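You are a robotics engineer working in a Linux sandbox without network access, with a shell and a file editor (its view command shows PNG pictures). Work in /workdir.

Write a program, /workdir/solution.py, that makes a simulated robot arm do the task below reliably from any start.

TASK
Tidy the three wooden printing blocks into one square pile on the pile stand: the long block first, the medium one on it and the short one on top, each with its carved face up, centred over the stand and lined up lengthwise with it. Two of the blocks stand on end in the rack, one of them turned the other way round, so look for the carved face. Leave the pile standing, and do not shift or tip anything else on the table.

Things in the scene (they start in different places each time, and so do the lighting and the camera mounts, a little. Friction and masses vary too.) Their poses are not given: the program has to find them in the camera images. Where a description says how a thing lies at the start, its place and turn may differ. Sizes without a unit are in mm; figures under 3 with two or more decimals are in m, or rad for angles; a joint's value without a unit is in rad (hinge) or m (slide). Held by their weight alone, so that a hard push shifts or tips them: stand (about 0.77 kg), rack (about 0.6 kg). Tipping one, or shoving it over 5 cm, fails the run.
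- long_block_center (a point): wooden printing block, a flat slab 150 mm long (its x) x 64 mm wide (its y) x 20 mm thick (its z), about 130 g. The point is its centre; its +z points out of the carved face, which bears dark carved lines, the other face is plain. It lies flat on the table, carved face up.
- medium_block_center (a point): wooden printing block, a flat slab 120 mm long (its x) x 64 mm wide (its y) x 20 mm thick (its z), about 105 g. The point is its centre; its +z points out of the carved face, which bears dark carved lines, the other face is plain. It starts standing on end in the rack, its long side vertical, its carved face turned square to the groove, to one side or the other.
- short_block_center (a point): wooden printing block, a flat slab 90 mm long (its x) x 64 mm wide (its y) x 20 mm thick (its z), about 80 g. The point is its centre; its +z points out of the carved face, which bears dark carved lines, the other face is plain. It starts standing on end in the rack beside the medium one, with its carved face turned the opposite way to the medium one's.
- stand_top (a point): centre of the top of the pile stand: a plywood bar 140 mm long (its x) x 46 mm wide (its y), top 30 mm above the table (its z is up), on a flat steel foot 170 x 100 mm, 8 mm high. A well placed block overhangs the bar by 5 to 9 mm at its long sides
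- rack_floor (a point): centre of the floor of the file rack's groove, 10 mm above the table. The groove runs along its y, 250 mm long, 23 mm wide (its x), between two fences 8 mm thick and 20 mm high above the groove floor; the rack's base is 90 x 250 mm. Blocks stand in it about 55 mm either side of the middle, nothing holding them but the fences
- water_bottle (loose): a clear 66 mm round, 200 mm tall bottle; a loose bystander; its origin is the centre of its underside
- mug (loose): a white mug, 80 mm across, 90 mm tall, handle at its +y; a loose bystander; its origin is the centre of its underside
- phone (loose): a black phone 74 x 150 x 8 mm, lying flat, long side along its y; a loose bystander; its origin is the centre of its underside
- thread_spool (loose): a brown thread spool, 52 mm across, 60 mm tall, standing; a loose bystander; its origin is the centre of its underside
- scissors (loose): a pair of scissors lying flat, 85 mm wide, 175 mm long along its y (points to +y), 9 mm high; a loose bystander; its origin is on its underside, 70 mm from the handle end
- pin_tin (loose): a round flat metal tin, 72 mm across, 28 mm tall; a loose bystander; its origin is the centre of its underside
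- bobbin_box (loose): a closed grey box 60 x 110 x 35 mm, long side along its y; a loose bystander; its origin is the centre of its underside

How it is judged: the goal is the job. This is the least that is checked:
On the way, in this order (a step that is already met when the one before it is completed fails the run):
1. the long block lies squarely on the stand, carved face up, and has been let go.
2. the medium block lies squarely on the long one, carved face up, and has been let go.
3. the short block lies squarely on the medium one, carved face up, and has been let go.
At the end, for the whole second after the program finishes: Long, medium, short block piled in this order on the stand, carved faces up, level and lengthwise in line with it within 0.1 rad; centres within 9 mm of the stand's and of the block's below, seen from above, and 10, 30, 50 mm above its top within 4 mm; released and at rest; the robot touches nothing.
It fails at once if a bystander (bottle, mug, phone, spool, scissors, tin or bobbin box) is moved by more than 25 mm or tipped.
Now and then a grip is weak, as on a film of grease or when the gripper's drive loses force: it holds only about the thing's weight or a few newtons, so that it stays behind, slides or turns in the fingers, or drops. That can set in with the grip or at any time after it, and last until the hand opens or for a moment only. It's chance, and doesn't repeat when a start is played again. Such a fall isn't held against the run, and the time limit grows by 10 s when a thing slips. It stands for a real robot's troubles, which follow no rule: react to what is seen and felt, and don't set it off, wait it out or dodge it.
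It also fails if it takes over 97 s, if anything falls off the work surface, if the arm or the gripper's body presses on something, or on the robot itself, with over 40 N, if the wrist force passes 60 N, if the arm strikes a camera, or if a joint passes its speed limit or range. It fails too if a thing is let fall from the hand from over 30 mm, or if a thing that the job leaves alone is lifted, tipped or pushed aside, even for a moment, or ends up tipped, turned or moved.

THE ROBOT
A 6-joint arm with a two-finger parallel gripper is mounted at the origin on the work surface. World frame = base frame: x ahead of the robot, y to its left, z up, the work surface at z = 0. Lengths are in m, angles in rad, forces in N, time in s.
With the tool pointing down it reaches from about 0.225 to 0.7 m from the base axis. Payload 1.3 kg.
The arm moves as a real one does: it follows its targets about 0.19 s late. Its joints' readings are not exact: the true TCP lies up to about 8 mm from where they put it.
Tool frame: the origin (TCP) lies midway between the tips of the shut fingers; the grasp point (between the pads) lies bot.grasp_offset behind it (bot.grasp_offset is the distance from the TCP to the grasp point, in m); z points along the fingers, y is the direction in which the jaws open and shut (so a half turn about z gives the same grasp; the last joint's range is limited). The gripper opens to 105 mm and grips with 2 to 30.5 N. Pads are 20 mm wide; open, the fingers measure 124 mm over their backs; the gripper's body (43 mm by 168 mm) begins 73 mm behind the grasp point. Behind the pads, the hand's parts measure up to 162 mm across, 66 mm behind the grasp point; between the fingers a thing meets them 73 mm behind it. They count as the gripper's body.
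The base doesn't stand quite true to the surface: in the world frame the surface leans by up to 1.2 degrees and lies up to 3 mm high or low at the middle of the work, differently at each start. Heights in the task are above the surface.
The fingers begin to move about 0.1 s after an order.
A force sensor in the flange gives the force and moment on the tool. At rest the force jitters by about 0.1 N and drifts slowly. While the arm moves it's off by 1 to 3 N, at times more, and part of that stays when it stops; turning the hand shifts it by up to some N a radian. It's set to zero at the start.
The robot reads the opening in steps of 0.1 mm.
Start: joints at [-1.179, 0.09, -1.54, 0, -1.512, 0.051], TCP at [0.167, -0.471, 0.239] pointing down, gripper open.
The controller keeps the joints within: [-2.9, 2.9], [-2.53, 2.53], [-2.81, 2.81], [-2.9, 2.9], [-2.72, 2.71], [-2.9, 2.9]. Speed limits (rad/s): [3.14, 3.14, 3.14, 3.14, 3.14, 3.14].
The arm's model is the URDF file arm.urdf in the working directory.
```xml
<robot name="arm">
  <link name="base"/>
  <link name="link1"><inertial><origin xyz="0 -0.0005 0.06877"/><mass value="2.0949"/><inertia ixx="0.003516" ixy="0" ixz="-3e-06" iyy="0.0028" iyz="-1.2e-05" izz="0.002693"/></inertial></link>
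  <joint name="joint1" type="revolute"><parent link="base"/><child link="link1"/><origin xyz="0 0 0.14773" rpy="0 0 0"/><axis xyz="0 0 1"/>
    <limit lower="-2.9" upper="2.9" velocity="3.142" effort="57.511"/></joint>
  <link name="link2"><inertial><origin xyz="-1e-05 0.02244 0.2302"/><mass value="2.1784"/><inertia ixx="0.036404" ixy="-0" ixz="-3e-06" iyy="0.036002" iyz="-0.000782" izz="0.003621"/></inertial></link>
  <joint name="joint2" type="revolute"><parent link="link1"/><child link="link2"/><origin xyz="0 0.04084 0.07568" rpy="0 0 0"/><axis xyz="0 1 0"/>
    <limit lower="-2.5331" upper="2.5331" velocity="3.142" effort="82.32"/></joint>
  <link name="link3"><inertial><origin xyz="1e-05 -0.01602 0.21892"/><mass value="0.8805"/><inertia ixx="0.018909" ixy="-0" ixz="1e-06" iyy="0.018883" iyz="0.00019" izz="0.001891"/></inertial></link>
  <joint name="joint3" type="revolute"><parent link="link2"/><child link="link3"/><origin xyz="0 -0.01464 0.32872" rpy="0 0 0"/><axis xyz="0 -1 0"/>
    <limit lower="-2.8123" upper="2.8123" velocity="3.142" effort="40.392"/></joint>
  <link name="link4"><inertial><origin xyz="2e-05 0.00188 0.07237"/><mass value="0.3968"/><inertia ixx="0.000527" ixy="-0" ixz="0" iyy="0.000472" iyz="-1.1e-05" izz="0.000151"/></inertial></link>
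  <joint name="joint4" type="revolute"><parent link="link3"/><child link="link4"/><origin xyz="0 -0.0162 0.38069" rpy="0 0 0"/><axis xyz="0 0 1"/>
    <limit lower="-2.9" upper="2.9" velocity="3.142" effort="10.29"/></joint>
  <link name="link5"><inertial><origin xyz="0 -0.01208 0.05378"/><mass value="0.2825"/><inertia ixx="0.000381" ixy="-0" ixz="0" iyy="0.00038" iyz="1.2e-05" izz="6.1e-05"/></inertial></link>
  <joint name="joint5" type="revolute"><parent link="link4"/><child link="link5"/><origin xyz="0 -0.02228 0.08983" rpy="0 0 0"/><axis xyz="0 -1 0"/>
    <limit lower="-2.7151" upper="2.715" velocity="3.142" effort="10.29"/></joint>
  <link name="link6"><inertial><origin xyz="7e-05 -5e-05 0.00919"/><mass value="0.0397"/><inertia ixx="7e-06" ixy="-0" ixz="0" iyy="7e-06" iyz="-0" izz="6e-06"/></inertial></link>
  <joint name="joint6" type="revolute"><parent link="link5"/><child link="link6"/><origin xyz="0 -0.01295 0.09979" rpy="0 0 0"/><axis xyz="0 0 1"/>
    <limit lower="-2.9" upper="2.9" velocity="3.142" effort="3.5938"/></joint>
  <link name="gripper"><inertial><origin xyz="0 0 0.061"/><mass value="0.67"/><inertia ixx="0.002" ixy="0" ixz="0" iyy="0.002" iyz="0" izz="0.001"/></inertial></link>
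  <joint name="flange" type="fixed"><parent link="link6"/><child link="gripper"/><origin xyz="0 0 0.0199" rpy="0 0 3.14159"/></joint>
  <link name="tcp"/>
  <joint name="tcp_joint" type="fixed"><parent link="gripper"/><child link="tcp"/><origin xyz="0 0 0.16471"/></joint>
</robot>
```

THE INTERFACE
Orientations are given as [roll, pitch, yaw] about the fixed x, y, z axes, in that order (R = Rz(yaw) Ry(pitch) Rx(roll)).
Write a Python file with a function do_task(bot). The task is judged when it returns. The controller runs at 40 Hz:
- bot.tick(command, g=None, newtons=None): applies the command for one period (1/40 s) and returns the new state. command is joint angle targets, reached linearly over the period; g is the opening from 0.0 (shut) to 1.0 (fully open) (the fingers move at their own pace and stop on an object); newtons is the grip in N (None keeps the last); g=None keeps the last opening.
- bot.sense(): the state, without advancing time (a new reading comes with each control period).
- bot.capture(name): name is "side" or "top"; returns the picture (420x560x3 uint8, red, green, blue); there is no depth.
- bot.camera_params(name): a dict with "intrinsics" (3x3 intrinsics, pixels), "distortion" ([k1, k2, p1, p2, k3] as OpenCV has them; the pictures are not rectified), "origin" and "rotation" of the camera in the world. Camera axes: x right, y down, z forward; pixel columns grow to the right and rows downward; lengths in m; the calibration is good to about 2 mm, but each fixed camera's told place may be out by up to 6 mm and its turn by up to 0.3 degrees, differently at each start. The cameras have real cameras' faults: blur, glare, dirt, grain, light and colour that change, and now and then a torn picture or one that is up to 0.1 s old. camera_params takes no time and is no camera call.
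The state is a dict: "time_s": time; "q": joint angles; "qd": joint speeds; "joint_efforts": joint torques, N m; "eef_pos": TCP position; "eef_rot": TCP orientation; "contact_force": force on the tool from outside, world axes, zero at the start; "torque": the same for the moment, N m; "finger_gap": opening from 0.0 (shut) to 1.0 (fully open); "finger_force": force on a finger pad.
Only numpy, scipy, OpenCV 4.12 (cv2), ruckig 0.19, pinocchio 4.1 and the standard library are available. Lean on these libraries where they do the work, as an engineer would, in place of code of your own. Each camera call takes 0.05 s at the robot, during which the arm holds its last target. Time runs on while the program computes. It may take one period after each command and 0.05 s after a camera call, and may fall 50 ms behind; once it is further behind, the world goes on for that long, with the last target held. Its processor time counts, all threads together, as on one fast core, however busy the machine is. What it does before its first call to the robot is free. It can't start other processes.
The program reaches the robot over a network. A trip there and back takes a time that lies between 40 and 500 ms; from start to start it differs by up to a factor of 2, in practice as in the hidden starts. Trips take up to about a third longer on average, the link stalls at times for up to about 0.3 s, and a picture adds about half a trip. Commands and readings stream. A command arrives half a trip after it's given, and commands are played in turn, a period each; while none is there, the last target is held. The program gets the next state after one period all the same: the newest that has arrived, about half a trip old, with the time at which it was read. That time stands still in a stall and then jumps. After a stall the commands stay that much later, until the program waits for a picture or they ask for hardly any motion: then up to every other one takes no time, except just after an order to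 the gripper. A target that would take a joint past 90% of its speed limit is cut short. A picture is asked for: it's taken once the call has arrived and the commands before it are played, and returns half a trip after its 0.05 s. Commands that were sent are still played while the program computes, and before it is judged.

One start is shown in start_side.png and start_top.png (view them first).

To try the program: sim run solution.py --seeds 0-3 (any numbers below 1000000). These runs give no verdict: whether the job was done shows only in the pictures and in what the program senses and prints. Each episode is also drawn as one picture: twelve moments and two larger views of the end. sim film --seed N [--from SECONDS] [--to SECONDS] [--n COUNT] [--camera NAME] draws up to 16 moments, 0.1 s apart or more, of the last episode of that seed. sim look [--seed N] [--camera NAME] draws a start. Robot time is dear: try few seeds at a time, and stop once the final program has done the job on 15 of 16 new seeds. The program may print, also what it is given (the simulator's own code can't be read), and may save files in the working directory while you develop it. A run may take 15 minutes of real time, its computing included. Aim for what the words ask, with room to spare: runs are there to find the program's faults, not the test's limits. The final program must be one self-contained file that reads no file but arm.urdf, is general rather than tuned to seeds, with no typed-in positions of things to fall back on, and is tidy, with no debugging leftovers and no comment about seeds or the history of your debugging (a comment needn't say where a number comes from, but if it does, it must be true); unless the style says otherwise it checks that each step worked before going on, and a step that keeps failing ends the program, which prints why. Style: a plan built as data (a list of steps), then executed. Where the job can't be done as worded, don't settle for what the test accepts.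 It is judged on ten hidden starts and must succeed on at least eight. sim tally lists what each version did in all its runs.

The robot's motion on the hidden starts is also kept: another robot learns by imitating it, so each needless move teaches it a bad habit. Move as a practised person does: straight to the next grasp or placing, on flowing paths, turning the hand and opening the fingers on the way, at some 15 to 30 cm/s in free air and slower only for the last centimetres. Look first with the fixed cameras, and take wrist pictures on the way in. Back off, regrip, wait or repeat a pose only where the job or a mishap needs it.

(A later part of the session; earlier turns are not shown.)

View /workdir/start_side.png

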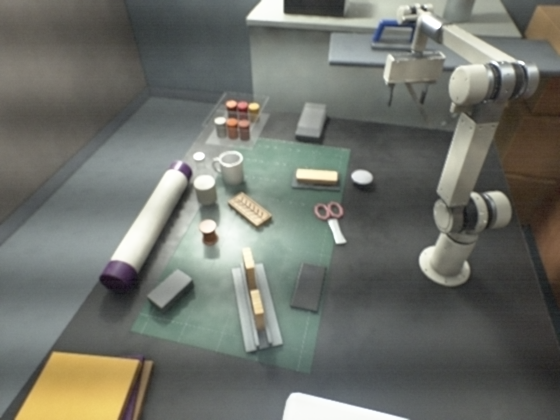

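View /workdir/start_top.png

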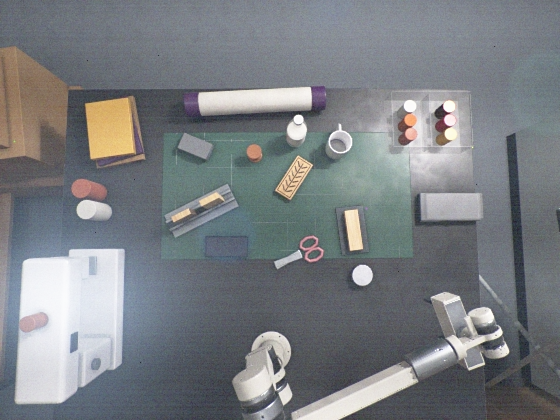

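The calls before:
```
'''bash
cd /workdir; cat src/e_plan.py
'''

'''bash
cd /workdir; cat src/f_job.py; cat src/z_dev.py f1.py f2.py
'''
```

```text


# ---------------------------------------------------------------------------------------------
# Planning grasps and paths

CRUISE = 0.28                                            # m/s
JOINT_SPEED = np.array([1.3, 1.3, 1.5, 1.9, 1.7, 2.0])   # rad/s
JAW_MARGIN = 0.026                                       # the open jaws are this much wider than the block
HOVER = 0.05                                             # height of the last look before setting down
LIFT = 0.045                                             # a block is lifted straight up this far
STRAIGHT_ELBOW = -0.30                                   # joint 3 stays more bent than this

# Grasps to try, best first: distance from the centre, jaw margin, and how much shallower than usual.
GRASP_STYLES = [(along, margin, shallow) for along in (0, 0.02, -0.02, 0.04, -0.04)
                for margin, shallow in ((JAW_MARGIN, 0), (0.01, 0), (JAW_MARGIN, 0.006), (0.008, 0.006), (0.005, 0.006))]
# Arcs to try for a move, flattest first: rise near the start, rise near the end, bow towards the base.
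ARCS = [(0, 0, 0), (0, 0.04, 0), (0.04, 0, 0), (0, 0, 0.06), (0, 0.08, 0), (0.08, 0, 0), (0.06, 0.06, 0),
        (0.02, 0.02, 0.12), (0.03, 0.03, -0.06), (0.03, 0.14, 0), (0.14, 0.03, 0), (0.12, 0.12, 0),
        (0.1, 0.1, 0.08), (0.2, 0.2, 0.12)]


def box_points(centre, half, spacing):
    lines = [np.linspace(-h, h, max(2, int(np.ceil(2 * h / spacing)) + 1)) for h in half]
    points = np.array(list(itertools.product(*lines)))
    return centre + points[np.isclose(np.abs(points), half).any(1)]


@dataclass
class Grasp:
    in_block: pin.SE3      # the tool frame in the block's frame
    jaw_axis: int          # the block's axis along which the jaws shut
    width: float
    opening: float
    cost: float


class Planner:
    """Works in true joint angles, that is the readings plus the estimated offsets."""

    def __init__(self, scene, grasp_offset):
        self.scene, self.arm, self.grasp_offset = scene, scene.arm, grasp_offset
        self.body = np.vstack([box_points(*b, 0.022) for b in (*scene.frames["hand"].boxes, RAIL)])

    def clearance(self, path, gap, held=None, ignore=None):
        """For each joint position the least distance of arm, hand and held block to anything else."""
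        scene = self.scene
        parts = [(self.body, 0.003)] + [(box_points(*b, 0.02), 0.0) for b in finger_boxes(gap)]
        if held:
            parts.append((transform(scene.relative(held, "hand"), box_points(*block_boxes(held)[0], 0.02)), 0.0))
        tool = np.vstack([p for p, _ in parts])
        tool_radius = np.concatenate([np.full(len(p), r) for p, r in parts])
        moving, upper_arm = [], []
        for q in path:
            links = self.arm.spheres(q)
            upper_arm.append(links[:len(self.arm.link_spheres[2])])
            moving.append(np.vstack([np.column_stack([transform(self.arm.fk(q), tool), tool_radius]),
                                     links[-len(self.arm.link_spheres[5]) - 4:]]))
        moving, upper_arm = np.array(moving), np.array(upper_arm)
        points = moving[..., :3]
        own = np.linalg.norm(points[:, :, None] - upper_arm[:, None, :, :3], axis=-1) - upper_arm[:, None, :, 3]
        return (np.minimum(self.distance(points, (held, ignore)), own.min(-1)) - moving[..., 3]).min(1)

    def distance(self, points, skip=()):
        """Distance of points to the table, the things on it and the robot's base."""
        scene = self.scene
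        distance = transform(scene.world("table").inverse(), points)[..., 2]
        for _, T, half in scene.solids(skip=("hand", *skip)):
            d = np.abs(transform(T.inverse(), points)) - half
            distance = np.minimum(distance, np.linalg.norm(np.maximum(d, 0), axis=-1) + np.minimum(d.max(-1), 0))
        for x, y, radius, height in scene.cylinders + [(0, 0, 0.06, 0.27)]:
            out = np.hypot(points[..., 0] - x, points[..., 1] - y) - radius - 0.005
            distance = np.minimum(distance, np.maximum(out, points[..., 2] - height - 0.005))
        return distance

    def solutions(self, T):
        """The elbow-up joint positions for a tool pose, well inside the joints' ranges."""
        upper, fore, shoulder, wrist_length = 0.329, 0.4705, 0.2234, 0.2844
        x, y, z = T.translation - wrist_length * T.rotation[:, 2]
        reach = np.hypot(np.hypot(x, y), z - shoulder)
        bend = np.arccos(np.clip((reach ** 2 - upper ** 2 - fore ** 2) / (2 * upper * fore), -1, 1))
        if not -STRAIGHT_ELBOW < bend < 2.75:
            return []
        lean = np.arctan2(np.hypot(x, y), z - shoulder) - np.arctan2(fore * np.sin(bend), upper + fore * np.cos(bend))
        azimuth = np.arctan2(y, x)
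        R = (turn("z", azimuth) @ turn("y", lean + bend)).T @ T.rotation @ turn("z", np.pi)
        found = []
        for sign in (1, -1):
            q4 = np.arctan2(sign * R[1, 2], sign * R[0, 2])
            if abs(q4) > 2.3:
                continue
            seed = np.array([azimuth, lean, -bend, q4, -sign * np.arccos(np.clip(R[2, 2], -1, 1)),
                             np.arctan2(sign * R[2, 1], -sign * R[2, 0])])
            q = self.arm.ik(T, seed)
            if q is not None:
                q[3:] = (q[3:] + np.pi) % (2 * np.pi) - np.pi
                if self.allowed(q, 0.15) and abs(q[4]) > 0.12:
                    found.append(q)
        return found

    def allowed(self, q, margin=0.03):
        return q is not None and (np.abs(q) < self.arm.limit - margin).all() and q[2] < STRAIGHT_ELBOW

    def line(self, q, target, count=5):
        """Joint positions along the straight way from q to a tool pose, or None."""
        start, path = self.arm.fk(q), [q]
        for s in np.arange(1, count + 1) / count:
            T = pose((1 - s) * start.translation + s * target.translation,
                     start.rotation @ pin.exp3(s * pin.log3(start.rotation.T @ target.rotation)))
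            path.append(self.arm.ik(T, path[-1]))
            if not self.allowed(path[-1]) or np.abs(path[-1] - path[-2]).max() > 0.6:
                return None
        return np.array(path)

    def shifted(self, q, vector):
        return self.line(q, pose(vector) * self.arm.fk(q))

    def way_out(self, q, gap):
        """The shortest straight piece by which open fingers leave a block, until nothing is between them."""
        back = -self.arm.fk(q).rotation[:, 2]
        best = None
        for direction in (back, (back + UP) / np.linalg.norm(back + UP), UP):
            path = [q]
            while len(path) < (12 if best is None else len(best) - 1):
                step = self.line(path[-1], pose(0.01 * direction) * self.arm.fk(path[-1]), 1)
                if step is None or step[1, 2] < min(-2.6, q[2] - 0.03):
                    break
                path.append(step[1])
                if len(path) > 3 and self.clearance(path[-1:], 0.0)[0] > 0.013:
                    if self.clearance(path[::2], gap).min() > 0.001:
                        best = np.array(path)
                    break
        return best

    @staticmethod
    def awkwardness(q):
        """A price, in seconds, for a straight wrist and for a stretched or tightly folded elbow."""
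        return 6 * max(0.4 - abs(q[4]), 0) + 3 * max(q[2] + 0.75, 0) + 4 * max(-2.55 - q[2], 0)

    def effort(self, q_from, q_to):
        """Roughly the time of a move, plus the price of the posture at its end."""
        times = np.abs(q_to - q_from) / JOINT_SPEED
        return times.max() + 0.3 * times.sum() + self.awkwardness(q_to)

    def grasps(self, name, along, margin, shallow):
        """The grasps of one style that leave room for the fingers, their tips short of the far face."""
        half, T = block_boxes(name)[0][1], self.scene.world(name)
        axes, found = np.eye(3), []
        for jaw, degrees in itertools.product((1, 2), (0, 15, -15, *range(30, 86, 5), *range(-30, -86, -5))):
            other = 3 - jaw
            sin, cos = np.sin(np.radians(degrees)), np.cos(np.radians(degrees))
            depth = max(-half[other] + 0.0035 + 0.0015 * cos ** 4 + PAD_HALF_WIDTH * abs(sin), -self.grasp_offset * cos)
            for face, flip in itertools.product((1, -1), repeat=2):
                back, y = sin * axes[0] + face * cos * axes[other], flip * axes[jaw]
                if abs(T.rotation[2, jaw]) < 0.7 and (T.rotation @ back)[2] > 0.3:
                    tip = (along - self.grasp_offset * sin) * axes[0] + face * (depth + shallow) * axes[other]
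                    found.append(Grasp(pose(tip, np.column_stack([np.cross(y, -back), y, -back])), jaw,
                                       2 * half[jaw], 2 * half[jaw] + margin, 0.6 * abs(sin) + 0.05 * max(abs(degrees) - 70, 0)))
        fingers = {gap: np.vstack([box_points(*b, 0.012) for b in finger_boxes(gap)]) for gap in {g.opening for g in found}}
        room = self.distance(np.array([transform(T * g.in_block, fingers[g.opening]) for g in found])).min(1)
        return [grasp for grasp, r in zip(found, room) if r > 0.002]

    def placings(self, q, in_block, targets):
        """(effort, joint position, block pose) for each way to hold the block in one of the target poses."""
        for target in targets:
            T = target * in_block
            if T.rotation[2, 2] < -0.05:
                # A hand that comes from beyond the block hides it from the top camera.
                from_beyond = max(-T.rotation[:2, 2] @ T.translation[:2] / np.linalg.norm(T.translation[:2]), 0)
                for end in self.solutions(T):
                    yield self.effort(q, end) + 1.2 * from_beyond, end, target

    def hover_over(self, q, name, gap):
        """The joint position above q from which the block can be lowered and let go, or None."""
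        above = self.shifted(q, HOVER * UP)
        if above is not None and np.abs(above[:, 4]).min() > 0.12:
            if self.clearance(above[::5], gap, ignore=name).min() > 0.001:
                return above[-1]
        return None

    def choose_grasps(self, q, name, targets):
        """The easiest few (grasp, way in) from which the block can be brought to one of the targets."""
        T, chosen = self.scene.world(name), []
        for style in GRASP_STYLES:
            options = []
            for grasp in self.grasps(name, *style):
                if any((target * grasp.in_block).rotation[2, 2] < -0.05 for target in targets):
                    for q_grasp in self.solutions(T * grasp.in_block):
                        ends = sorted(self.placings(q_grasp, grasp.in_block, targets), key=lambda o: o[0])
                        if ends:
                            options.append((grasp.cost + self.effort(q, q_grasp), grasp, q_grasp, ends))
            for cost, grasp, q_grasp, ends in sorted(options, key=lambda o: o[0] + o[3][0][0]):
                if self.clearance([q_grasp], grasp.opening)[0] < 0.001 or self.shifted(q_grasp, LIFT * UP) is None:
                    continue
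                way = self.way_out(q_grasp, grasp.opening)
                for effort, q_place, _ in ends if way is not None else ():
                    hover = self.hover_over(q_place, name, grasp.width + JAW_MARGIN)
                    if hover is not None:
                        cost += effort + self.awkwardness(hover) + self.awkwardness(way[-1])
                        chosen.append((cost, grasp, way[::-1]))
                        break
                if len(chosen) == 5:
                    break
            if chosen:
                break
        return [option[1:] for option in sorted(chosen, key=lambda o: o[0])]

    def choose_placings(self, q, name, targets, gap):
        """The easiest few (target, joint position that hovers over it) for the held block."""
        chosen = []
        options = self.placings(q, self.scene.relative("hand", name), targets)
        for effort, end, target in sorted(options, key=lambda o: o[0]):
            hover = self.hover_over(end, name, gap)
            if hover is not None:
                chosen.append((effort + self.awkwardness(hover), target, hover))
            if len(chosen) == 3:
                break
        return [option[1:] for option in sorted(chosen, key=lambda o: o[0])]

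    def withdrawal(self, q, gap, rise):
        """Out from around a block, if need be, then up and a little towards the base."""
        way = self.way_out(q, gap) if self.clearance([q], 0.0)[0] < 0.013 else None
        way = q[None] if way is None else way
        start, u = self.arm.fk(way[-1]).translation, np.linspace(0, 1, 11)[:, None]
        step = start - self.arm.fk(way[max(len(way) - 2, 0)]).translation
        points = start + (2 * u - u * u) * 2 * step + u * u * (rise * UP - 0.1 * start * (1, 1, 0))
        return np.vstack([way[:-1], self.through(points, np.tile(way[-1], (len(u), 1)))])

    def route(self, lead_out, lead_in, gap, held=None):
        """One flowing path that joins a straight way out to a straight way in, or None if there is no room."""
        def end_of(piece):
            points = [self.arm.fk(q).translation for q in (piece[0], piece[-1])]
            along = points[1] - points[0]
            return points[1], along / np.linalg.norm(along) if len(piece) > 1 else 0 * UP

        (a, out), (b, back) = end_of(lead_out), end_of(lead_in[::-1])
        span = np.linalg.norm(b - a)
        inward = -(a + b) * (1, 1, 0) / np.linalg.norm((a + b)[:2])
        u = np.linspace(0, 1, 33)
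        blend = (u * u * (3 - 2 * u))[:, None]
        guess = (1 - blend) * lead_out[-1] + blend * lead_in[0]
        at_ends = self.clearance(guess[[0, -1]], gap, held) - 0.003
        handle, best = min(0.03, 0.3 * span), (-np.inf, None)
        for rise_out, rise_in, bow in ARCS:
            first, last = a + (handle + 0.3 * rise_out) * out, b + (handle + 0.3 * rise_in) * back
            controls = [a, first, 0.8 * first + 0.2 * last + rise_out * UP + bow * inward,
                        0.2 * first + 0.8 * last + rise_in * UP + bow * inward, last, b]
            points = BPoly(np.array(controls)[:, None], [0, 1])(u)
            path = self.through(points, guess)
            path[-1] = guess[-1]
            if np.abs(np.diff(path, axis=0)).max() > 0.5:
                continue
            wanted = np.minimum(0.017, np.minimum(at_ends[0] + 0.1 * np.linalg.norm(points - a, axis=1),
                                                  at_ends[1] + 0.1 * np.linalg.norm(points - b, axis=1)))
            clear = self.clearance(path, gap, held)
            spare = (clear - wanted).min()
            worth = min(spare, 0) - 0.04 * (rise_out + rise_in + abs(bow))
            if clear.min() > min(0.008, at_ends.min()) and worth > best[0]:
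                best = worth, path
            if spare > -0.002 and best[1] is not None:
                break
        if best[1] is None:
            return None
        return np.vstack([lead_out[:-1], best[1], lead_in[1:]])

    def through(self, points, guess):
        """Bend a path in joint space so that the TCP passes through the points, turned much as before.

        Where the elbow would stretch or fold too far, the TCP passes as near as it can.
        """
        path = guess.copy()
        folded, stretched = min(-2.65, *guess[[0, -1], 2]), max(-0.45, *guess[[0, -1], 2])
        weight = np.repeat((1.0, 0.003), 3)
        for i in range(1, len(path)):
            q, rotation = path[i], self.arm.fk(guess[i]).rotation
            q += path[i - 1] - guess[i - 1]
            wanted, stiffness = guess[i].copy(), np.repeat((1e-5, 1e-3), 3)
            for _ in range(10):
                if not folded <= q[2] <= stretched:
                    wanted[2], stiffness[2] = np.clip(q[2], folded, stretched), 1e3
                T, J = self.arm.fk(q), self.arm.jacobian(q, pin.LOCAL_WORLD_ALIGNED)
                error = np.concatenate([points[i] - T.translation, pin.log3(rotation @ T.rotation.T)])
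                step = np.linalg.solve(J.T * weight @ J + np.diag(stiffness), J.T * weight @ error + stiffness * (wanted - q))
                q += np.clip(step, -0.3, 0.3)
                if np.abs(step).max() < 1e-3:
                    break
            np.clip(q, 0.04 - self.arm.limit, self.arm.limit - 0.04, out=q)
        return path

    def timed(self, path, start_speed=0.10, end_speed=0.06):
        """Joint targets, one per period: cruising in between, slower near the ends and in bends."""
        points = np.array([self.arm.fk(q).translation for q in path])
        chords = np.diff(points, axis=0)
        lengths = np.linalg.norm(chords, axis=1) + 1e-9
        done = np.cumsum(lengths) - lengths / 2
        bend = np.linalg.norm(np.gradient(chords / lengths[:, None], axis=0), axis=1) / lengths
        speed = np.minimum.reduce([np.full(len(done), CRUISE), start_speed + 4 * done,
                                   end_speed + 4 * (lengths.sum() - done), np.sqrt(1.2 / (bend + 1e-6)) + 0.02])
        times = np.maximum(lengths / speed, (np.abs(np.diff(path, axis=0)) / JOINT_SPEED).max(1))
        times = np.r_[0, np.cumsum(times)]
        job, profile = ruckig.InputParameter(1), ruckig.Trajectory(1)
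        job.current_position, job.target_position = [0.0], [times[-1]]
        job.max_velocity, job.max_acceleration, job.max_jerk = [1.0], [8.0], [200.0]
        ruckig.Ruckig(1).calculate(job, profile)
        progress = [profile.at_time(min(t, profile.duration))[0][0] for t in np.arange(0, profile.duration + DT, DT)]
        targets = np.column_stack([np.interp(progress, times, joint) for joint in path.T])
        return uniform_filter1d(np.pad(targets, ((2, 2), (0, 0)), "edge"), 5, axis=0, mode="nearest")[1:]
```

```text


# ---------------------------------------------------------------------------------------------
# Moving and feeling

GRIP_FORCE = 28.0
BUMP_FORCE = 12.0
TOUCH_FORCE = 1.6
CREEP_SPEED = 0.009


class Mishap(Exception):
    """A step went wrong in a way that a new look and a new plan may mend."""


class Bump(Mishap):
    """The hand met something where the scene has nothing."""


class Robot:
    def __init__(self, bot, scene):
        self.bot, self.scene = bot, scene
        self.state = bot.sense()
        self.target = np.array(self.state["q"])
        self.opening = MAX_GAP
        self.held_width = None
        self.forces = deque([np.array(self.state["contact_force"])], maxlen=24)
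        self.note()

    @property
    def q(self):
        """The last target in true joint angles."""
        return self.target + self.scene.offset

    @property
    def gap(self):
        return self.state["finger_gap"] * MAX_GAP

    def note(self):
        self.scene.q = np.array(self.state["q"])
        self.scene.frames["hand"].plain_boxes = finger_boxes(self.gap)

    def tick(self, target=None):
        if target is not None:
            self.target = np.array(target)
        self.state = self.bot.tick(self.target, self.opening / MAX_GAP, GRIP_FORCE)
        self.forces.append(np.array(self.state["contact_force"]))
        self.note()

    def capture(self, camera):
        picture = self.bot.capture(camera)
        self.state = self.bot.sense()
        self.note()
        return picture

    def push(self):
        """The force on the tool beyond the sensor's slowly changing error."""
        forces = np.array(self.forces)
        return forces[-2:].mean(0) - np.median(forces[:max(1, len(forces) - 6)], axis=0)

    def lost_block(self):
        return self.held_width is not None and self.gap < self.held_width - 0.006

    def follow(self, targets, tolerance, opening=None, open_at=0):
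        """Play targets given in true joint angles and wait for the arm to catch up."""
        targets = targets - self.scene.offset
        for i in range(len(targets) + 40):
            if opening is not None and i == open_at:
                self.opening = opening
            self.tick(targets[min(i, len(targets) - 1)])
            if np.linalg.norm(self.push()) > BUMP_FORCE:
                self.back_off(targets[:i + 1])
                raise Bump("the hand ran into something")
            if self.lost_block():
                self.brake(targets[i:])
                raise Mishap("the block has left the fingers")
            if i >= len(targets) - 1 and self.behind() < tolerance:
                return

    def behind(self):
        arm = self.scene.arm
        error = pin.log6(arm.fk(self.target).actInv(arm.fk(self.scene.q)))
        return np.linalg.norm(error.linear) + 0.1 * np.linalg.norm(error.angular)

    def brake(self, ahead):
        if len(ahead):
            for s in np.cumsum(np.linspace(1, 0, 9)[1:]):
                self.tick([np.interp(s, np.arange(len(ahead)), joint) for joint in ahead.T])
        for _ in range(14):
            self.tick()

    def back_off(self, passed):
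        """Return along the way just come, to a little before the contact."""
        contact = np.abs(passed - self.scene.q).sum(1).argmin()
        for target in np.linspace(self.target, passed[max(contact - 5, 0)], 5)[1:]:
            self.tick(target)
        for _ in range(14):
            self.tick()

    def touch_down(self, targets, creep_from):
        """Play a descent until the block is felt to land; returns whether it was."""
        targets, readings = targets - self.scene.offset, []
        for i in range(len(targets) + 12):
            self.tick(targets[min(i, len(targets) - 1)])
            readings.append(self.scene.q)
            trace2("td", i, creep_from, self.push().round(1), (self.scene.arm.fk(self.scene.q).translation[2] * 1e3).round(1), (self.scene.arm.fk(self.target).translation[2] * 1e3).round(1))
            if self.lost_block():
                self.brake(targets[i:i + 1])
                raise Mishap("the block has left the fingers")
            if self.push()[2] > (TOUCH_FORCE if i > creep_from else 3 * TOUCH_FORCE):
                for target in np.linspace(self.target, readings[max(i - 3, 0)], 3)[1:]:
                    self.tick(target)
                for _ in range(6):
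                    self.tick()
                    trace2("td-", self.push().round(1), (self.scene.arm.fk(self.scene.q).translation[2] * 1e3).round(1))
                return True
        return False

    def order_fingers(self, opening):
        self.opening = opening
        self.tick()

    def wait_for_fingers(self):
        """Wait until the fingers have arrived or press steadily on something."""
        for _ in range(40):
            before = self.gap
            if abs(before - self.opening) < 0.003:
                return
            self.tick()
            if self.opening < before and self.state["finger_force"] > 0.7 * GRIP_FORCE and abs(self.gap - before) < 0.0003:
                return


# ---------------------------------------------------------------------------------------------
# The job

MAX_PICKS, MAX_MISHAPS = 6, 7
GOOD_FIT = 0.35        # share of a thing's edges that must be found in the pictures


@dataclass
class Step:
    action: str            # "pick", "place", "finish" or "recover"
    block: str = None
    goal: str = "pile"     # or "on end" or "flat", at a free spot on the table

    def __str__(self):
        return f"{self.action} the {self.block} block ({self.goal})" if self.block else self.action


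class Job:
    def __init__(self, bot, arm):
        self.scene = Scene(arm)
        self.robot = Robot(bot, self.scene)
        self.cameras = [Camera(name, bot.camera_params(name), self.scene) for name in CAMERAS]
        self.planner = Planner(self.scene, bot.grasp_offset)
        self.finder = self.floor = self.carved_ripple = None
        self.held = self.grasp = None
        self.taken_from = {}           # block: (support, pose in it) when it was last picked

    def run(self):
        self.start()
        plan, picks, mishaps = deque(self.make_plan()), Counter(), 0
        while plan:
            step = plan.popleft()
            self.say(step)
            picks[step.block] += step.action == "pick"
            if picks[step.block] > MAX_PICKS:
                raise TaskError(f"the {step.block} block is still not in place after {MAX_PICKS} picks")
            try:
                plan.extendleft(reversed(getattr(self, step.action)(step) or []))
            except Mishap as mishap:
                self.say(mishap)
                mishaps += 1
                if mishaps > MAX_MISHAPS:
                    raise TaskError(f"too many mishaps, the last being that {mishap}") from None
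                plan = deque([Step("recover")])

    def make_plan(self):
        """The steps that lead from the present scene to the finished pile."""
        todo = list(itertools.dropwhile(self.is_piled, LENGTH))
        in_the_way = [name for name in todo[:0:-1] if name != self.held and self.is_over_stand(name)]
        steps = []
        if self.held == next(iter(todo), "") and not in_the_way:
            steps.append(Step("place", todo.pop(0)))
        elif self.held:
            steps.append(Step("place", self.held, "flat"))
        for name in in_the_way:
            steps += [Step("pick", name, "flat"), Step("place", name, "flat")]
        for name in todo:
            steps += [Step("pick", name), Step("place", name)]
        return steps + [Step("finish")]

    def say(self, text):
        print(f"[{self.robot.state['time_s']:5.1f} s] {text}")

    # Looking

    def pictures(self, count=1):
        shots = [[self.robot.capture(name) for name in CAMERAS] for _ in range(count)]
        keep("look", self, shots)
        return {name: prepare(series) for name, series in zip(CAMERAS, zip(*shots))}

    def start(self):
        empty = self.scene.snapshot()
        for _ in range(3):
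            images = self.pictures(3)
            fit = survey(self.scene, self.cameras, images)
            trace("survey", {k: round(float(v), 2) for k, v in fit.items()}, DBG)
            if min(fit.values()) >= GOOD_FIT:
                break
            self.scene.restore(empty)
        else:
            raise TaskError(f"cannot make out the {min(fit, key=fit.get)} in the pictures")
        find_bystanders(self.scene, self.cameras, images)
        self.finder = WoodFinder(self.scene, self.cameras, images)
        self.floor = free_floor(self.scene, self.cameras[0], images["top"])
        self.carved_ripple = {c.name: face_pattern(c, images[c.name], "long")[1] for c in self.cameras}

    def look(self, images, skip=()):
        """Update the scene from new pictures; returns how well each thing fits them."""
        names = ["hand", "stand", "rack"] + [name for name in LENGTH if name not in (*skip, *self.scene.lost)
                                             and not self.is_covered(name)]
        for name in ("stand", "rack"):
            self.scene.loosen(name, (0.0004, 0.0004, 0, 0, 0, 0.003))
        fit = track(self.scene, self.cameras, images, names)
        trace("look", {k: round(float(v), 2) for k, v in fit.items()}, "play", (pin.log6(self.scene.frames["hand"].local).vector * 1e3).round(1))
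        return fit

    def carved_side(self, camera, image, name):
        """+1 if the block's +z is the carved face, -1 if its -z is, 0 if this camera cannot tell."""
        side, ripple, area = face_pattern(camera, image, name)
        trace("face", camera.name, side, ripple, self.carved_ripple[camera.name], area)
        if area < 50:
            return 0
        return side if ripple > 0.42 * self.carved_ripple[camera.name] else -side

    # Where blocks belong

    @staticmethod
    def level_of(name):
        return STAND_TOP + THICK * (list(LENGTH).index(name) + 0.5)

    def is_over_stand(self, name):
        x, y, z = self.scene.relative(name, "stand").translation
        return abs(x) < 0.11 and abs(y) < 0.06 and z > 0.02

    def is_covered(self, name):
        """Whether another block lies on this one in the pile, so that their edges run together."""
        return name != self.held and self.is_over_stand(name) and any(
            self.is_over_stand(other) and self.scene.relative(other, name).translation[2] > THICK / 2
            for other in LENGTH if other != self.held and other not in self.scene.lost)

    @staticmethod
    def below(name):
        return ["stand", *LENGTH][list(LENGTH).index(name)]

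    def is_piled(self, name):
        if name == self.held or name in self.scene.lost:
            return False
        T, under = self.scene.relative(name, "stand"), self.scene.relative(self.below(name), "stand")
        off_centre = max(np.linalg.norm(T.translation[:2]), np.linalg.norm((T.translation - under.translation)[:2]))
        return (off_centre < 0.007 and abs(T.translation[2] - self.level_of(name)) < 0.004
                and abs(T.rotation[1, 0]) < 0.07 and T.rotation[2, 2] > 0.995)

    def targets(self, name, goal):
        """World poses that the block may be set down in."""
        scene = self.scene
        if goal == "pile":
            x, y, _ = scene.relative(self.below(name), "stand").translation / 2
            return [scene.world("stand") * pose((x, y, self.level_of(name)), turn("z", yaw)) for yaw in (0, np.pi)]
        table = scene.world("table")
        spot = free_spot(scene, self.floor, name)
        radial = np.arctan2(*table.act(spot)[1::-1])
        if goal == "flat":
            ups, height = [np.eye(3), turn("x", np.pi)], THICK / 2
        else:
            ups, height = [turn("y", -np.pi / 2), turn("y", np.pi / 2)], LENGTH[name] / 2
        return [table * pose(spot + height * UP, turn("z", radial + yaw) @ up) for up in ups for yaw in (0, np.pi)]

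    # Steps; each returns the further steps that must follow it at once.

    def travel(self, lead_in, lift=0.0, opening=None):
        """Move along one flowing path; returns False, without moving, if there is none."""
        robot, planner = self.robot, self.planner
        lead_out = planner.shifted(robot.q, lift * UP) if lift else None
        if not self.held and planner.clearance([robot.q], 0.0)[0] < 0.013:
            lead_out = planner.way_out(robot.q, robot.gap)
        if lead_out is None:
            lead_out = robot.q[None]
        path = planner.route(lead_out, lead_in, opening or robot.gap, self.held)
        if path is None:
            return False
        targets = planner.timed(path, start_speed=0.08 if len(lead_out) > 1 else 0.15,
                                end_speed=0.06 if len(lead_in) > 1 else 0.12)
        self.scene.reset("hand", pose(), HAND_PLAY)
        out = np.abs(targets - lead_out[-1]).sum(1).argmin()
        robot.follow(targets, 0.002 if self.held else 0.003, opening, open_at=min(out + 4, len(targets) // 2))
        return True

    def pick(self, step):
        name, robot, scene = step.block, self.robot, self.scene
        options = (option for goal in (step.goal, "on end", "flat")
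                   for option in self.planner.choose_grasps(robot.q, name, self.targets(name, goal)))
        self.taken_from[name] = scene.frames[name].parent, scene.frames[name].local
        for self.grasp, way_in in options:
            trace("grasp", self.grasp.in_block.rotation[:, 2].round(2), way_in[-1].round(2))
            try:
                if self.travel(way_in, opening=self.grasp.opening):
                    break
            except Bump:
                self.withdraw(0.04)
                scene.lost.add(name)
                raise
        else:
            raise TaskError(f"there is no way to take hold of the {name} block")

        # The pictures are taken while the fingers shut.
        robot.order_fingers(0.0)
        self.look(self.pictures(), skip=[name])
        robot.wait_for_fingers()
        trace("grip", round(robot.gap * 1e3, 1), robot.state["finger_force"], robot.push().round(1))
        if abs(robot.gap - self.grasp.width) > 0.005:
            scene.lost.add(name)
            raise Mishap(f"the fingers did not close on the {name} block's sides")
        if robot.state["finger_force"] < 0.3 * GRIP_FORCE:
            self.say("the grip is weak, gripping anew")
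            for opening in (self.grasp.width + 0.008, 0.0):
                robot.order_fingers(opening)
                robot.wait_for_fingers()

        # The pads have centred the block and squared it with the jaws.
        self.held, robot.held_width = name, self.grasp.width
        scene.reparent(name, "hand")
        jaw, local = self.grasp.jaw_axis, scene.frames[name].local
        scene.reset(name, pose(local.translation * (1, 0, 1), align(local.rotation, jaw, (0, 1, 0))),
                    on_axis(jaw, (0.0003, None), (None, 0.003)))

    def place(self, step):
        name, robot = step.block, self.robot
        for attempt in range(3):
            options = ((goal, *option) for goal in (step.goal, "on end", "flat") for option in
                       self.planner.choose_placings(robot.q, name, self.targets(name, goal), self.grasp.width + JAW_MARGIN))
            low = self.planner.clearance([robot.q], robot.gap, name)[0] < 0.015
            for goal, target, hover in options:
                trace("hover", goal, hover.round(2))
                if self.travel(hover[None], lift=LIFT if low else 0.0):
                    break
            else:
                raise TaskError(f"there is no way to set the {name} block down as it is held")
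            shifted, wrong_face = self.measure_held_block(goal == "pile")
            if not wrong_face and (not shifted or attempt == 2):
                break
        else:
            raise Mishap(f"the {name} block's carved face cannot be made out")

        target = min(self.targets(name, goal), key=lambda T: np.linalg.norm(pin.log3(T.rotation.T @ target.rotation)))
        self.lower(target)
        self.release(goal)
        return [] if goal == step.goal else [Step("pick", name, step.goal), step]

    def measure_held_block(self, check_face):
        """Returns whether the block has shifted much in the fingers, and whether it shows its plain face."""
        scene, name, jaw = self.scene, self.held, self.grasp.jaw_axis
        before = scene.frames[name].local
        images = self.pictures()
        if self.robot.lost_block():
            raise Mishap("the block has left the fingers")
        slipped = self.finder.displaced(images, name, on_axis(jaw, (0, 0.006), (0.12, 0)))
        if slipped is not None:
            scene.frames[name].local = scene.world("hand").actInv(slipped)
        scene.loosen(name, on_axis(jaw, (0, 0.0015 if slipped is None else 0.003), (0.04, 0)))
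        self.look(images)
        moved = pin.log6(before.actInv(scene.frames[name].local))
        trace("moved", moved.vector.round(4))
        shifted = np.linalg.norm(moved.linear) > 0.015 or np.linalg.norm(moved.angular) > 0.2
        if shifted:
            self.say(f"the {name} block has shifted in the fingers")
        wrong_face = check_face and not shifted and self.carved_side(self.cameras[0], images["top"], name) < 0
        if wrong_face:
            self.say(f"the {name} block shows its plain face")
            turn_over(scene, name)
        return shifted, wrong_face

    def lower(self, target):
        """Bring the held block down to just over the target, then creep on until it lands."""
        robot, scene, planner, name = self.robot, self.scene, self.planner, self.held
        tool = target * scene.relative("arm", name)
        fast = planner.line(robot.q, pose(0.0025 * UP) * tool, 8)
        slow = None if fast is None else planner.line(fast[-1], pose(-0.005 * UP) * tool, 2)
        if slow is None:
            raise Mishap("the way down is out of reach")
        descent = planner.timed(fast, start_speed=0.12, end_speed=0.025)
        creep = np.linspace(0, 1, int(0.0075 / CREEP_SPEED / DT))[:, None] * (slow[-1] - slow[0])
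        targets = np.vstack([descent, np.tile(descent[-1], (len(creep) - 6, 1))])
        targets[-len(creep):] += creep
        felt = robot.touch_down(targets, len(descent) + 4)
        height = (scene.world(name).translation - target.translation)[2]
        trace("landed", felt, round(height * 1e3, 1), pin.log6(target.actInv(scene.world(name))).vector.round(4))
        if height > 0.012:
            raise Mishap(f"the {name} block met something on its way down")

    def release(self, goal):
        robot, scene, name = self.robot, self.scene, self.held
        self.held = robot.held_width = None
        robot.order_fingers(self.grasp.width + JAW_MARGIN)
        self.rest(name, "stand" if goal == "pile" else "table", 0.0015)
        robot.wait_for_fingers()
        images = self.pictures()
        fit = self.look(images)
        trace("put", scene.relative(name, "stand").translation.round(4), scene.relative(name, "stand").rotation[1, 0].round(3))
        if not self.is_there(images, name, fit) or (goal == "pile" and not self.is_piled(name)):
            self.withdraw(0.04)
            scene.lost.add(name)
            raise Mishap(f"the {name} block does not lie as it should")

    def rest(self, name, support, sigma):
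        """Take a block to rest level on the table, in the rack's groove or in the pile on the stand."""
        scene = self.scene
        scene.reparent(name, support)
        local = scene.frames[name].local
        up = np.abs(local.rotation[2]).argmax()
        floor = {"table": 0.0, "rack": RACK_FLOOR, "stand": STAND_TOP}[support]
        height = floor + block_boxes(name)[0][1][up]
        if support == "stand":
            height += THICK * max(round((local.translation[2] - height) / THICK), 0)
        scene.reset(name, pose((*local.translation[:2], height), align(local.rotation, up, UP)),
                    on_axis(up, (0.0003, None), (None, 0.003)))
        scene.loosen(name, on_axis(up, (0, sigma), (15 * sigma, 0)))

    def is_there(self, images, name, fit):
        """Whether the pictures show a block where it is thought to be; little shows of a covered one."""
        shares = self.finder.shares(self.finder.votes(images, name), name, self.scene.world(name))
        trace("there", name, shares.round(2), round(fit.get(name,-1), 2))
        return shares.min() > -0.12 and (fit.get(name, GOOD_FIT) >= GOOD_FIT or shares.min() > 0.3)

    def withdraw(self, rise):
        path = self.planner.withdrawal(self.robot.q, self.robot.gap, rise)
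        self.robot.follow(self.planner.timed(path, start_speed=0.08, end_speed=0.12), 0.003)

    def finish(self, _):
        scene, top = self.scene, list(LENGTH)[-1]
        if self.planner.clearance([self.robot.q], 0.0)[0] < 0.03:
            self.withdraw(0.05)
        images = self.pictures()
        fit = self.look(images)
        for name in LENGTH:
            trace("final", name, self.scene.relative(name, "stand").translation.round(4), self.scene.relative(name, "stand").rotation[1, 0].round(3))
        if self.finder.displaced(images, top, on_axis(2, (0, 0.004), (0.06, 0))) is not None:
            scene.lost.add(top)
        for name in LENGTH:
            if not (self.is_piled(name) and self.is_there(images, name, fit)):
                raise Mishap(f"the {name} block does not lie as it should")

    # After a mishap

    def recover(self, _):
        """Free the hand, find out where everything is now, and plan the rest of the job anew."""
        robot, scene = self.robot, self.scene
        if self.held and robot.lost_block():
            scene.reparent(self.held, "table")
            scene.lost.add(self.held)
            self.held = robot.held_width = None
            robot.wait_for_fingers()
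            if robot.gap > 0.008 and robot.state["finger_force"] > 1:
                self.set_down_blindly()
        if not self.held and robot.gap < WIDTH + 0.01:
            cramped = self.planner.clearance([robot.q], robot.gap)[0] < 0.03 or robot.gap > 0.008
            robot.order_fingers(WIDTH + JAW_MARGIN)
            if cramped:
                robot.wait_for_fingers()
        if not self.find_blocks(clear_view=False):
            if not self.held:
                self.clear_the_view()
            if not self.find_blocks(clear_view=True):
                raise Mishap(f"the {' and the '.join(sorted(scene.lost))} block cannot be found")
        return self.make_plan()

    def set_down_blindly(self):
        """The fingers hold a block askew: lower it onto whatever is below before letting go."""
        robot, planner = self.robot, self.planner
        path = [robot.q]
        while planner.clearance(path[-1:], robot.gap)[0] > 0.015:
            step = planner.shifted(path[-1], -0.008 * UP)
            if step is None:
                break
            path.append(step[-1])
        if len(path) > 1:
            robot.touch_down(np.linspace(path[0], path[-1], 8 * len(path)), 0)

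    def clear_the_view(self):
        """Draw the hand up and back towards the base, out of both cameras' way."""
        robot, planner = self.robot, self.planner
        hand = self.scene.world("hand")
        azimuth = np.arctan2(*hand.translation[1::-1])
        tool = turn("z", azimuth) @ turn("x", np.pi)
        views = [q for flip in (0, np.pi) for q in
                 planner.solutions(pose(turn("z", azimuth) @ (0.27, 0, 0.2), tool @ turn("z", flip)))]
        view = min(views, key=lambda q: planner.effort(robot.q, q))
        if np.abs(view - robot.q).max() > 0.05 and not self.travel(view[None]):
            self.withdraw(0.12)

    def find_blocks(self, clear_view):
        """Check every loose block against new pictures and search for the missing ones."""
        scene = self.scene
        images = self.pictures(2 if clear_view else 1)
        loose = [name for name in LENGTH if name != self.held]
        scene.loosen("stand", (0.002, 0.002, 0, 0, 0, 0.02))
        scene.loosen("rack", (0.002, 0.002, 0, 0, 0, 0.02))
        fit = self.look(images, skip=[name for name in loose if scene.lost and self.is_over_stand(name)])
        scene.lost |= {name for name in loose if name not in scene.lost and not self.is_there(images, name, fit)}
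        for name in loose:
            if name in scene.lost and not self.find_block(images, name, clear_view):
                return False
        # A falling block may have nudged the others.
        for name in loose:
            scene.loosen(name, on_axis(np.abs(scene.world(name).rotation[2]).argmax(), (0, 0.002), (0.02, 0)))
        self.look(images)
        return True

    def find_block(self, images, name, clear_view):
        """Search for a block; with the hand in the way, only a plain case is accepted."""
        scene, frame = self.scene, self.scene.frames[name]
        piled = sum(other != name and other not in scene.lost and scene.frames[other].parent == "stand" for other in LENGTH)
        guesses = [("stand", scene.world("stand") * pose((STAND_TOP + THICK * (piled + 0.5)) * UP),
                    on_axis(2, (0, 0.006), (0.1, 0)))]
        parent, local = self.taken_from.get(name, (frame.parent, frame.local))
        origin = scene.world(parent) * local
        if parent == "rack":
            guesses.append((parent, origin, (0, 0.004, 0.0003, 0.006, 0, 0)))
        elif parent == "table" and np.abs(local.rotation[2]).max() > 0.999:
            guesses.append((parent, origin, on_axis(np.abs(local.rotation[2]).argmax(), (0, 0.003), (0.04, 0))))
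        support, T, shares = self.finder.anywhere(images, name, guesses)
        trace("found", name, support, T.translation.round(3), T.rotation[2].round(2), shares.round(2))
        moved = pin.log6(origin.actInv(T))
        stayed = support != "stand" and np.linalg.norm(moved.linear) < 0.015 and np.linalg.norm(moved.angular) < 0.2
        if shares.min() < -0.1 or (support != "stand" and shares.max() < 0.25):
            return False
        if not (clear_view or stayed or (support == "table" and shares.min() > 0.5)):
            return False

        scene.lost.remove(name)
        frame.parent = support or "table"
        scene.reset(name, scene.world(frame.parent).actInv(T), (0.002,) * 3 + (0.04,) * 3)
        if support:
            self.rest(name, support, 0.001)
        self.look(images)
        if not stayed:
            sides = [self.carved_side(camera, images[camera.name], name) for camera in self.cameras]
            if (sides[0] or sides[1]) < 0:
                turn_over(scene, name)
        trace("now", name, scene.world(name).translation.round(3), scene.world(name).rotation[2].round(2))
        return True


def free_floor(scene, camera, image):
    """Table points (in its frame) and each one's distance to the nearest thing that is not bare mat."""
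    x, y = np.mgrid[-0.2:0.3:0.005, -0.5:0.5:0.005]
    points = np.dstack([x, y, 0 * x])
    world = transform(scene.world("table"), points)
    colours = camera.colours(cv2.GaussianBlur(image, (0, 0), 1.2), world)
    green = greenness(colours) / (colours.sum(2) + 30)
    bare = green > 0.5 * np.percentile(green, 75)
    bare |= (np.abs(transform(scene.world("long").inverse(), world)[..., :2]) < (0.092, 0.047)).all(2)
    room = cv2.distanceTransform(np.pad(bare, 1).astype(np.uint8), cv2.DIST_L2, 5)[1:-1, 1:-1] * 0.005
    return points.reshape(-1, 3), room.ravel()


def free_spot(scene, floor, name):
    """A roomy place on the table, at a handy distance from the robot."""
    points, room = floor
    world = transform(scene.world("table"), points)
    for other in LENGTH:
        if other != name:
            distance = np.linalg.norm((world - scene.world(other).translation)[:, :2], axis=1)
            room = np.minimum(room, distance - LENGTH[other] / 2)
    score = np.minimum(room, 0.1) - 0.25 * np.abs(np.linalg.norm(world[:, :2], axis=1) - 0.52)
    return points[score.argmax()]


ARM = Arm()


def do_task(bot):
    job = Job(bot, ARM)
    try:
        job.run()
        job.say("the pile is complete")
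    except TaskError as error:
        job.say(f"stopped: {error}")

import pickle, time, copy, traceback
KEPT=[];JOB=[None];TD=[]
import re
def trace(*a): print('      ',re.sub(r'np.float\d+\((-?\d+\.\d{0,3})\d*\)',r'\1',' '.join(map(str,a))))
def trace2(*a): TD.append(a)
def keep(tag,job,shots):
    JOB[0]=job
    KEPT.append(dict(t=job.robot.state['time_s'],shots=shots,state=job.robot.state,held=job.held,offset=job.scene.offset.copy(),cov=job.scene.cov.copy(),cyl=list(job.scene.cylinders),frames={n:(f.parent,f.local.homogeneous.copy()) for n,f in job.scene.frames.items()}))
_do=do_task
class Spy:
    def __init__(s,bot): s.b=bot;s.log=[];s.grasp_offset=bot.grasp_offset
    def tick(s,c,g=None,n=None):
        if 'fault' in globals(): g,n=fault(s,g,n)
        st=s.b.tick(c,g,n);s.log.append((np.array(c),g,st));return st
    def __getattr__(s,k): return getattr(s.b,k)
def do_task(bot):
    spy=Spy(bot);cams={n:bot.camera_params(n) for n in CAMERAS}
    try:_do(spy)
    except Exception: print(traceback.format_exc())
    name='/workdir/runs/r_%d.pkl'%(time.time_ns()//10**6%10**9);print(name)
    pickle.dump(dict(cam=cams,kept=KEPT,log=spy.log,td=TD),open(name,'wb'))
FBLOCKS=['medium','short'];FRANGE=(30,100)
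import random
random.seed(time.time_ns());FB=random.choice(FBLOCKS);FT=random.randint(*FRANGE);CNT=[0]
def fault(spy,g,n):
    j=JOB[0]
    if j is not None and (j.held==FB or 0<CNT[0]-FT<10):
        CNT[0]+=1
        if CNT[0]==FT:print('INJECT drop',FB,FT,j.scene.world(FB).translation.round(3),j.scene.world(FB).rotation[2].round(2))
        if 0<=CNT[0]-FT<8:return .68,n
    return g,n
_sv=survey
def survey(sc,c,i):
    r=_sv(sc,c,i);turn_over(sc,'medium');turn_over(sc,'short');print('INJECT wrong faces');return r
```

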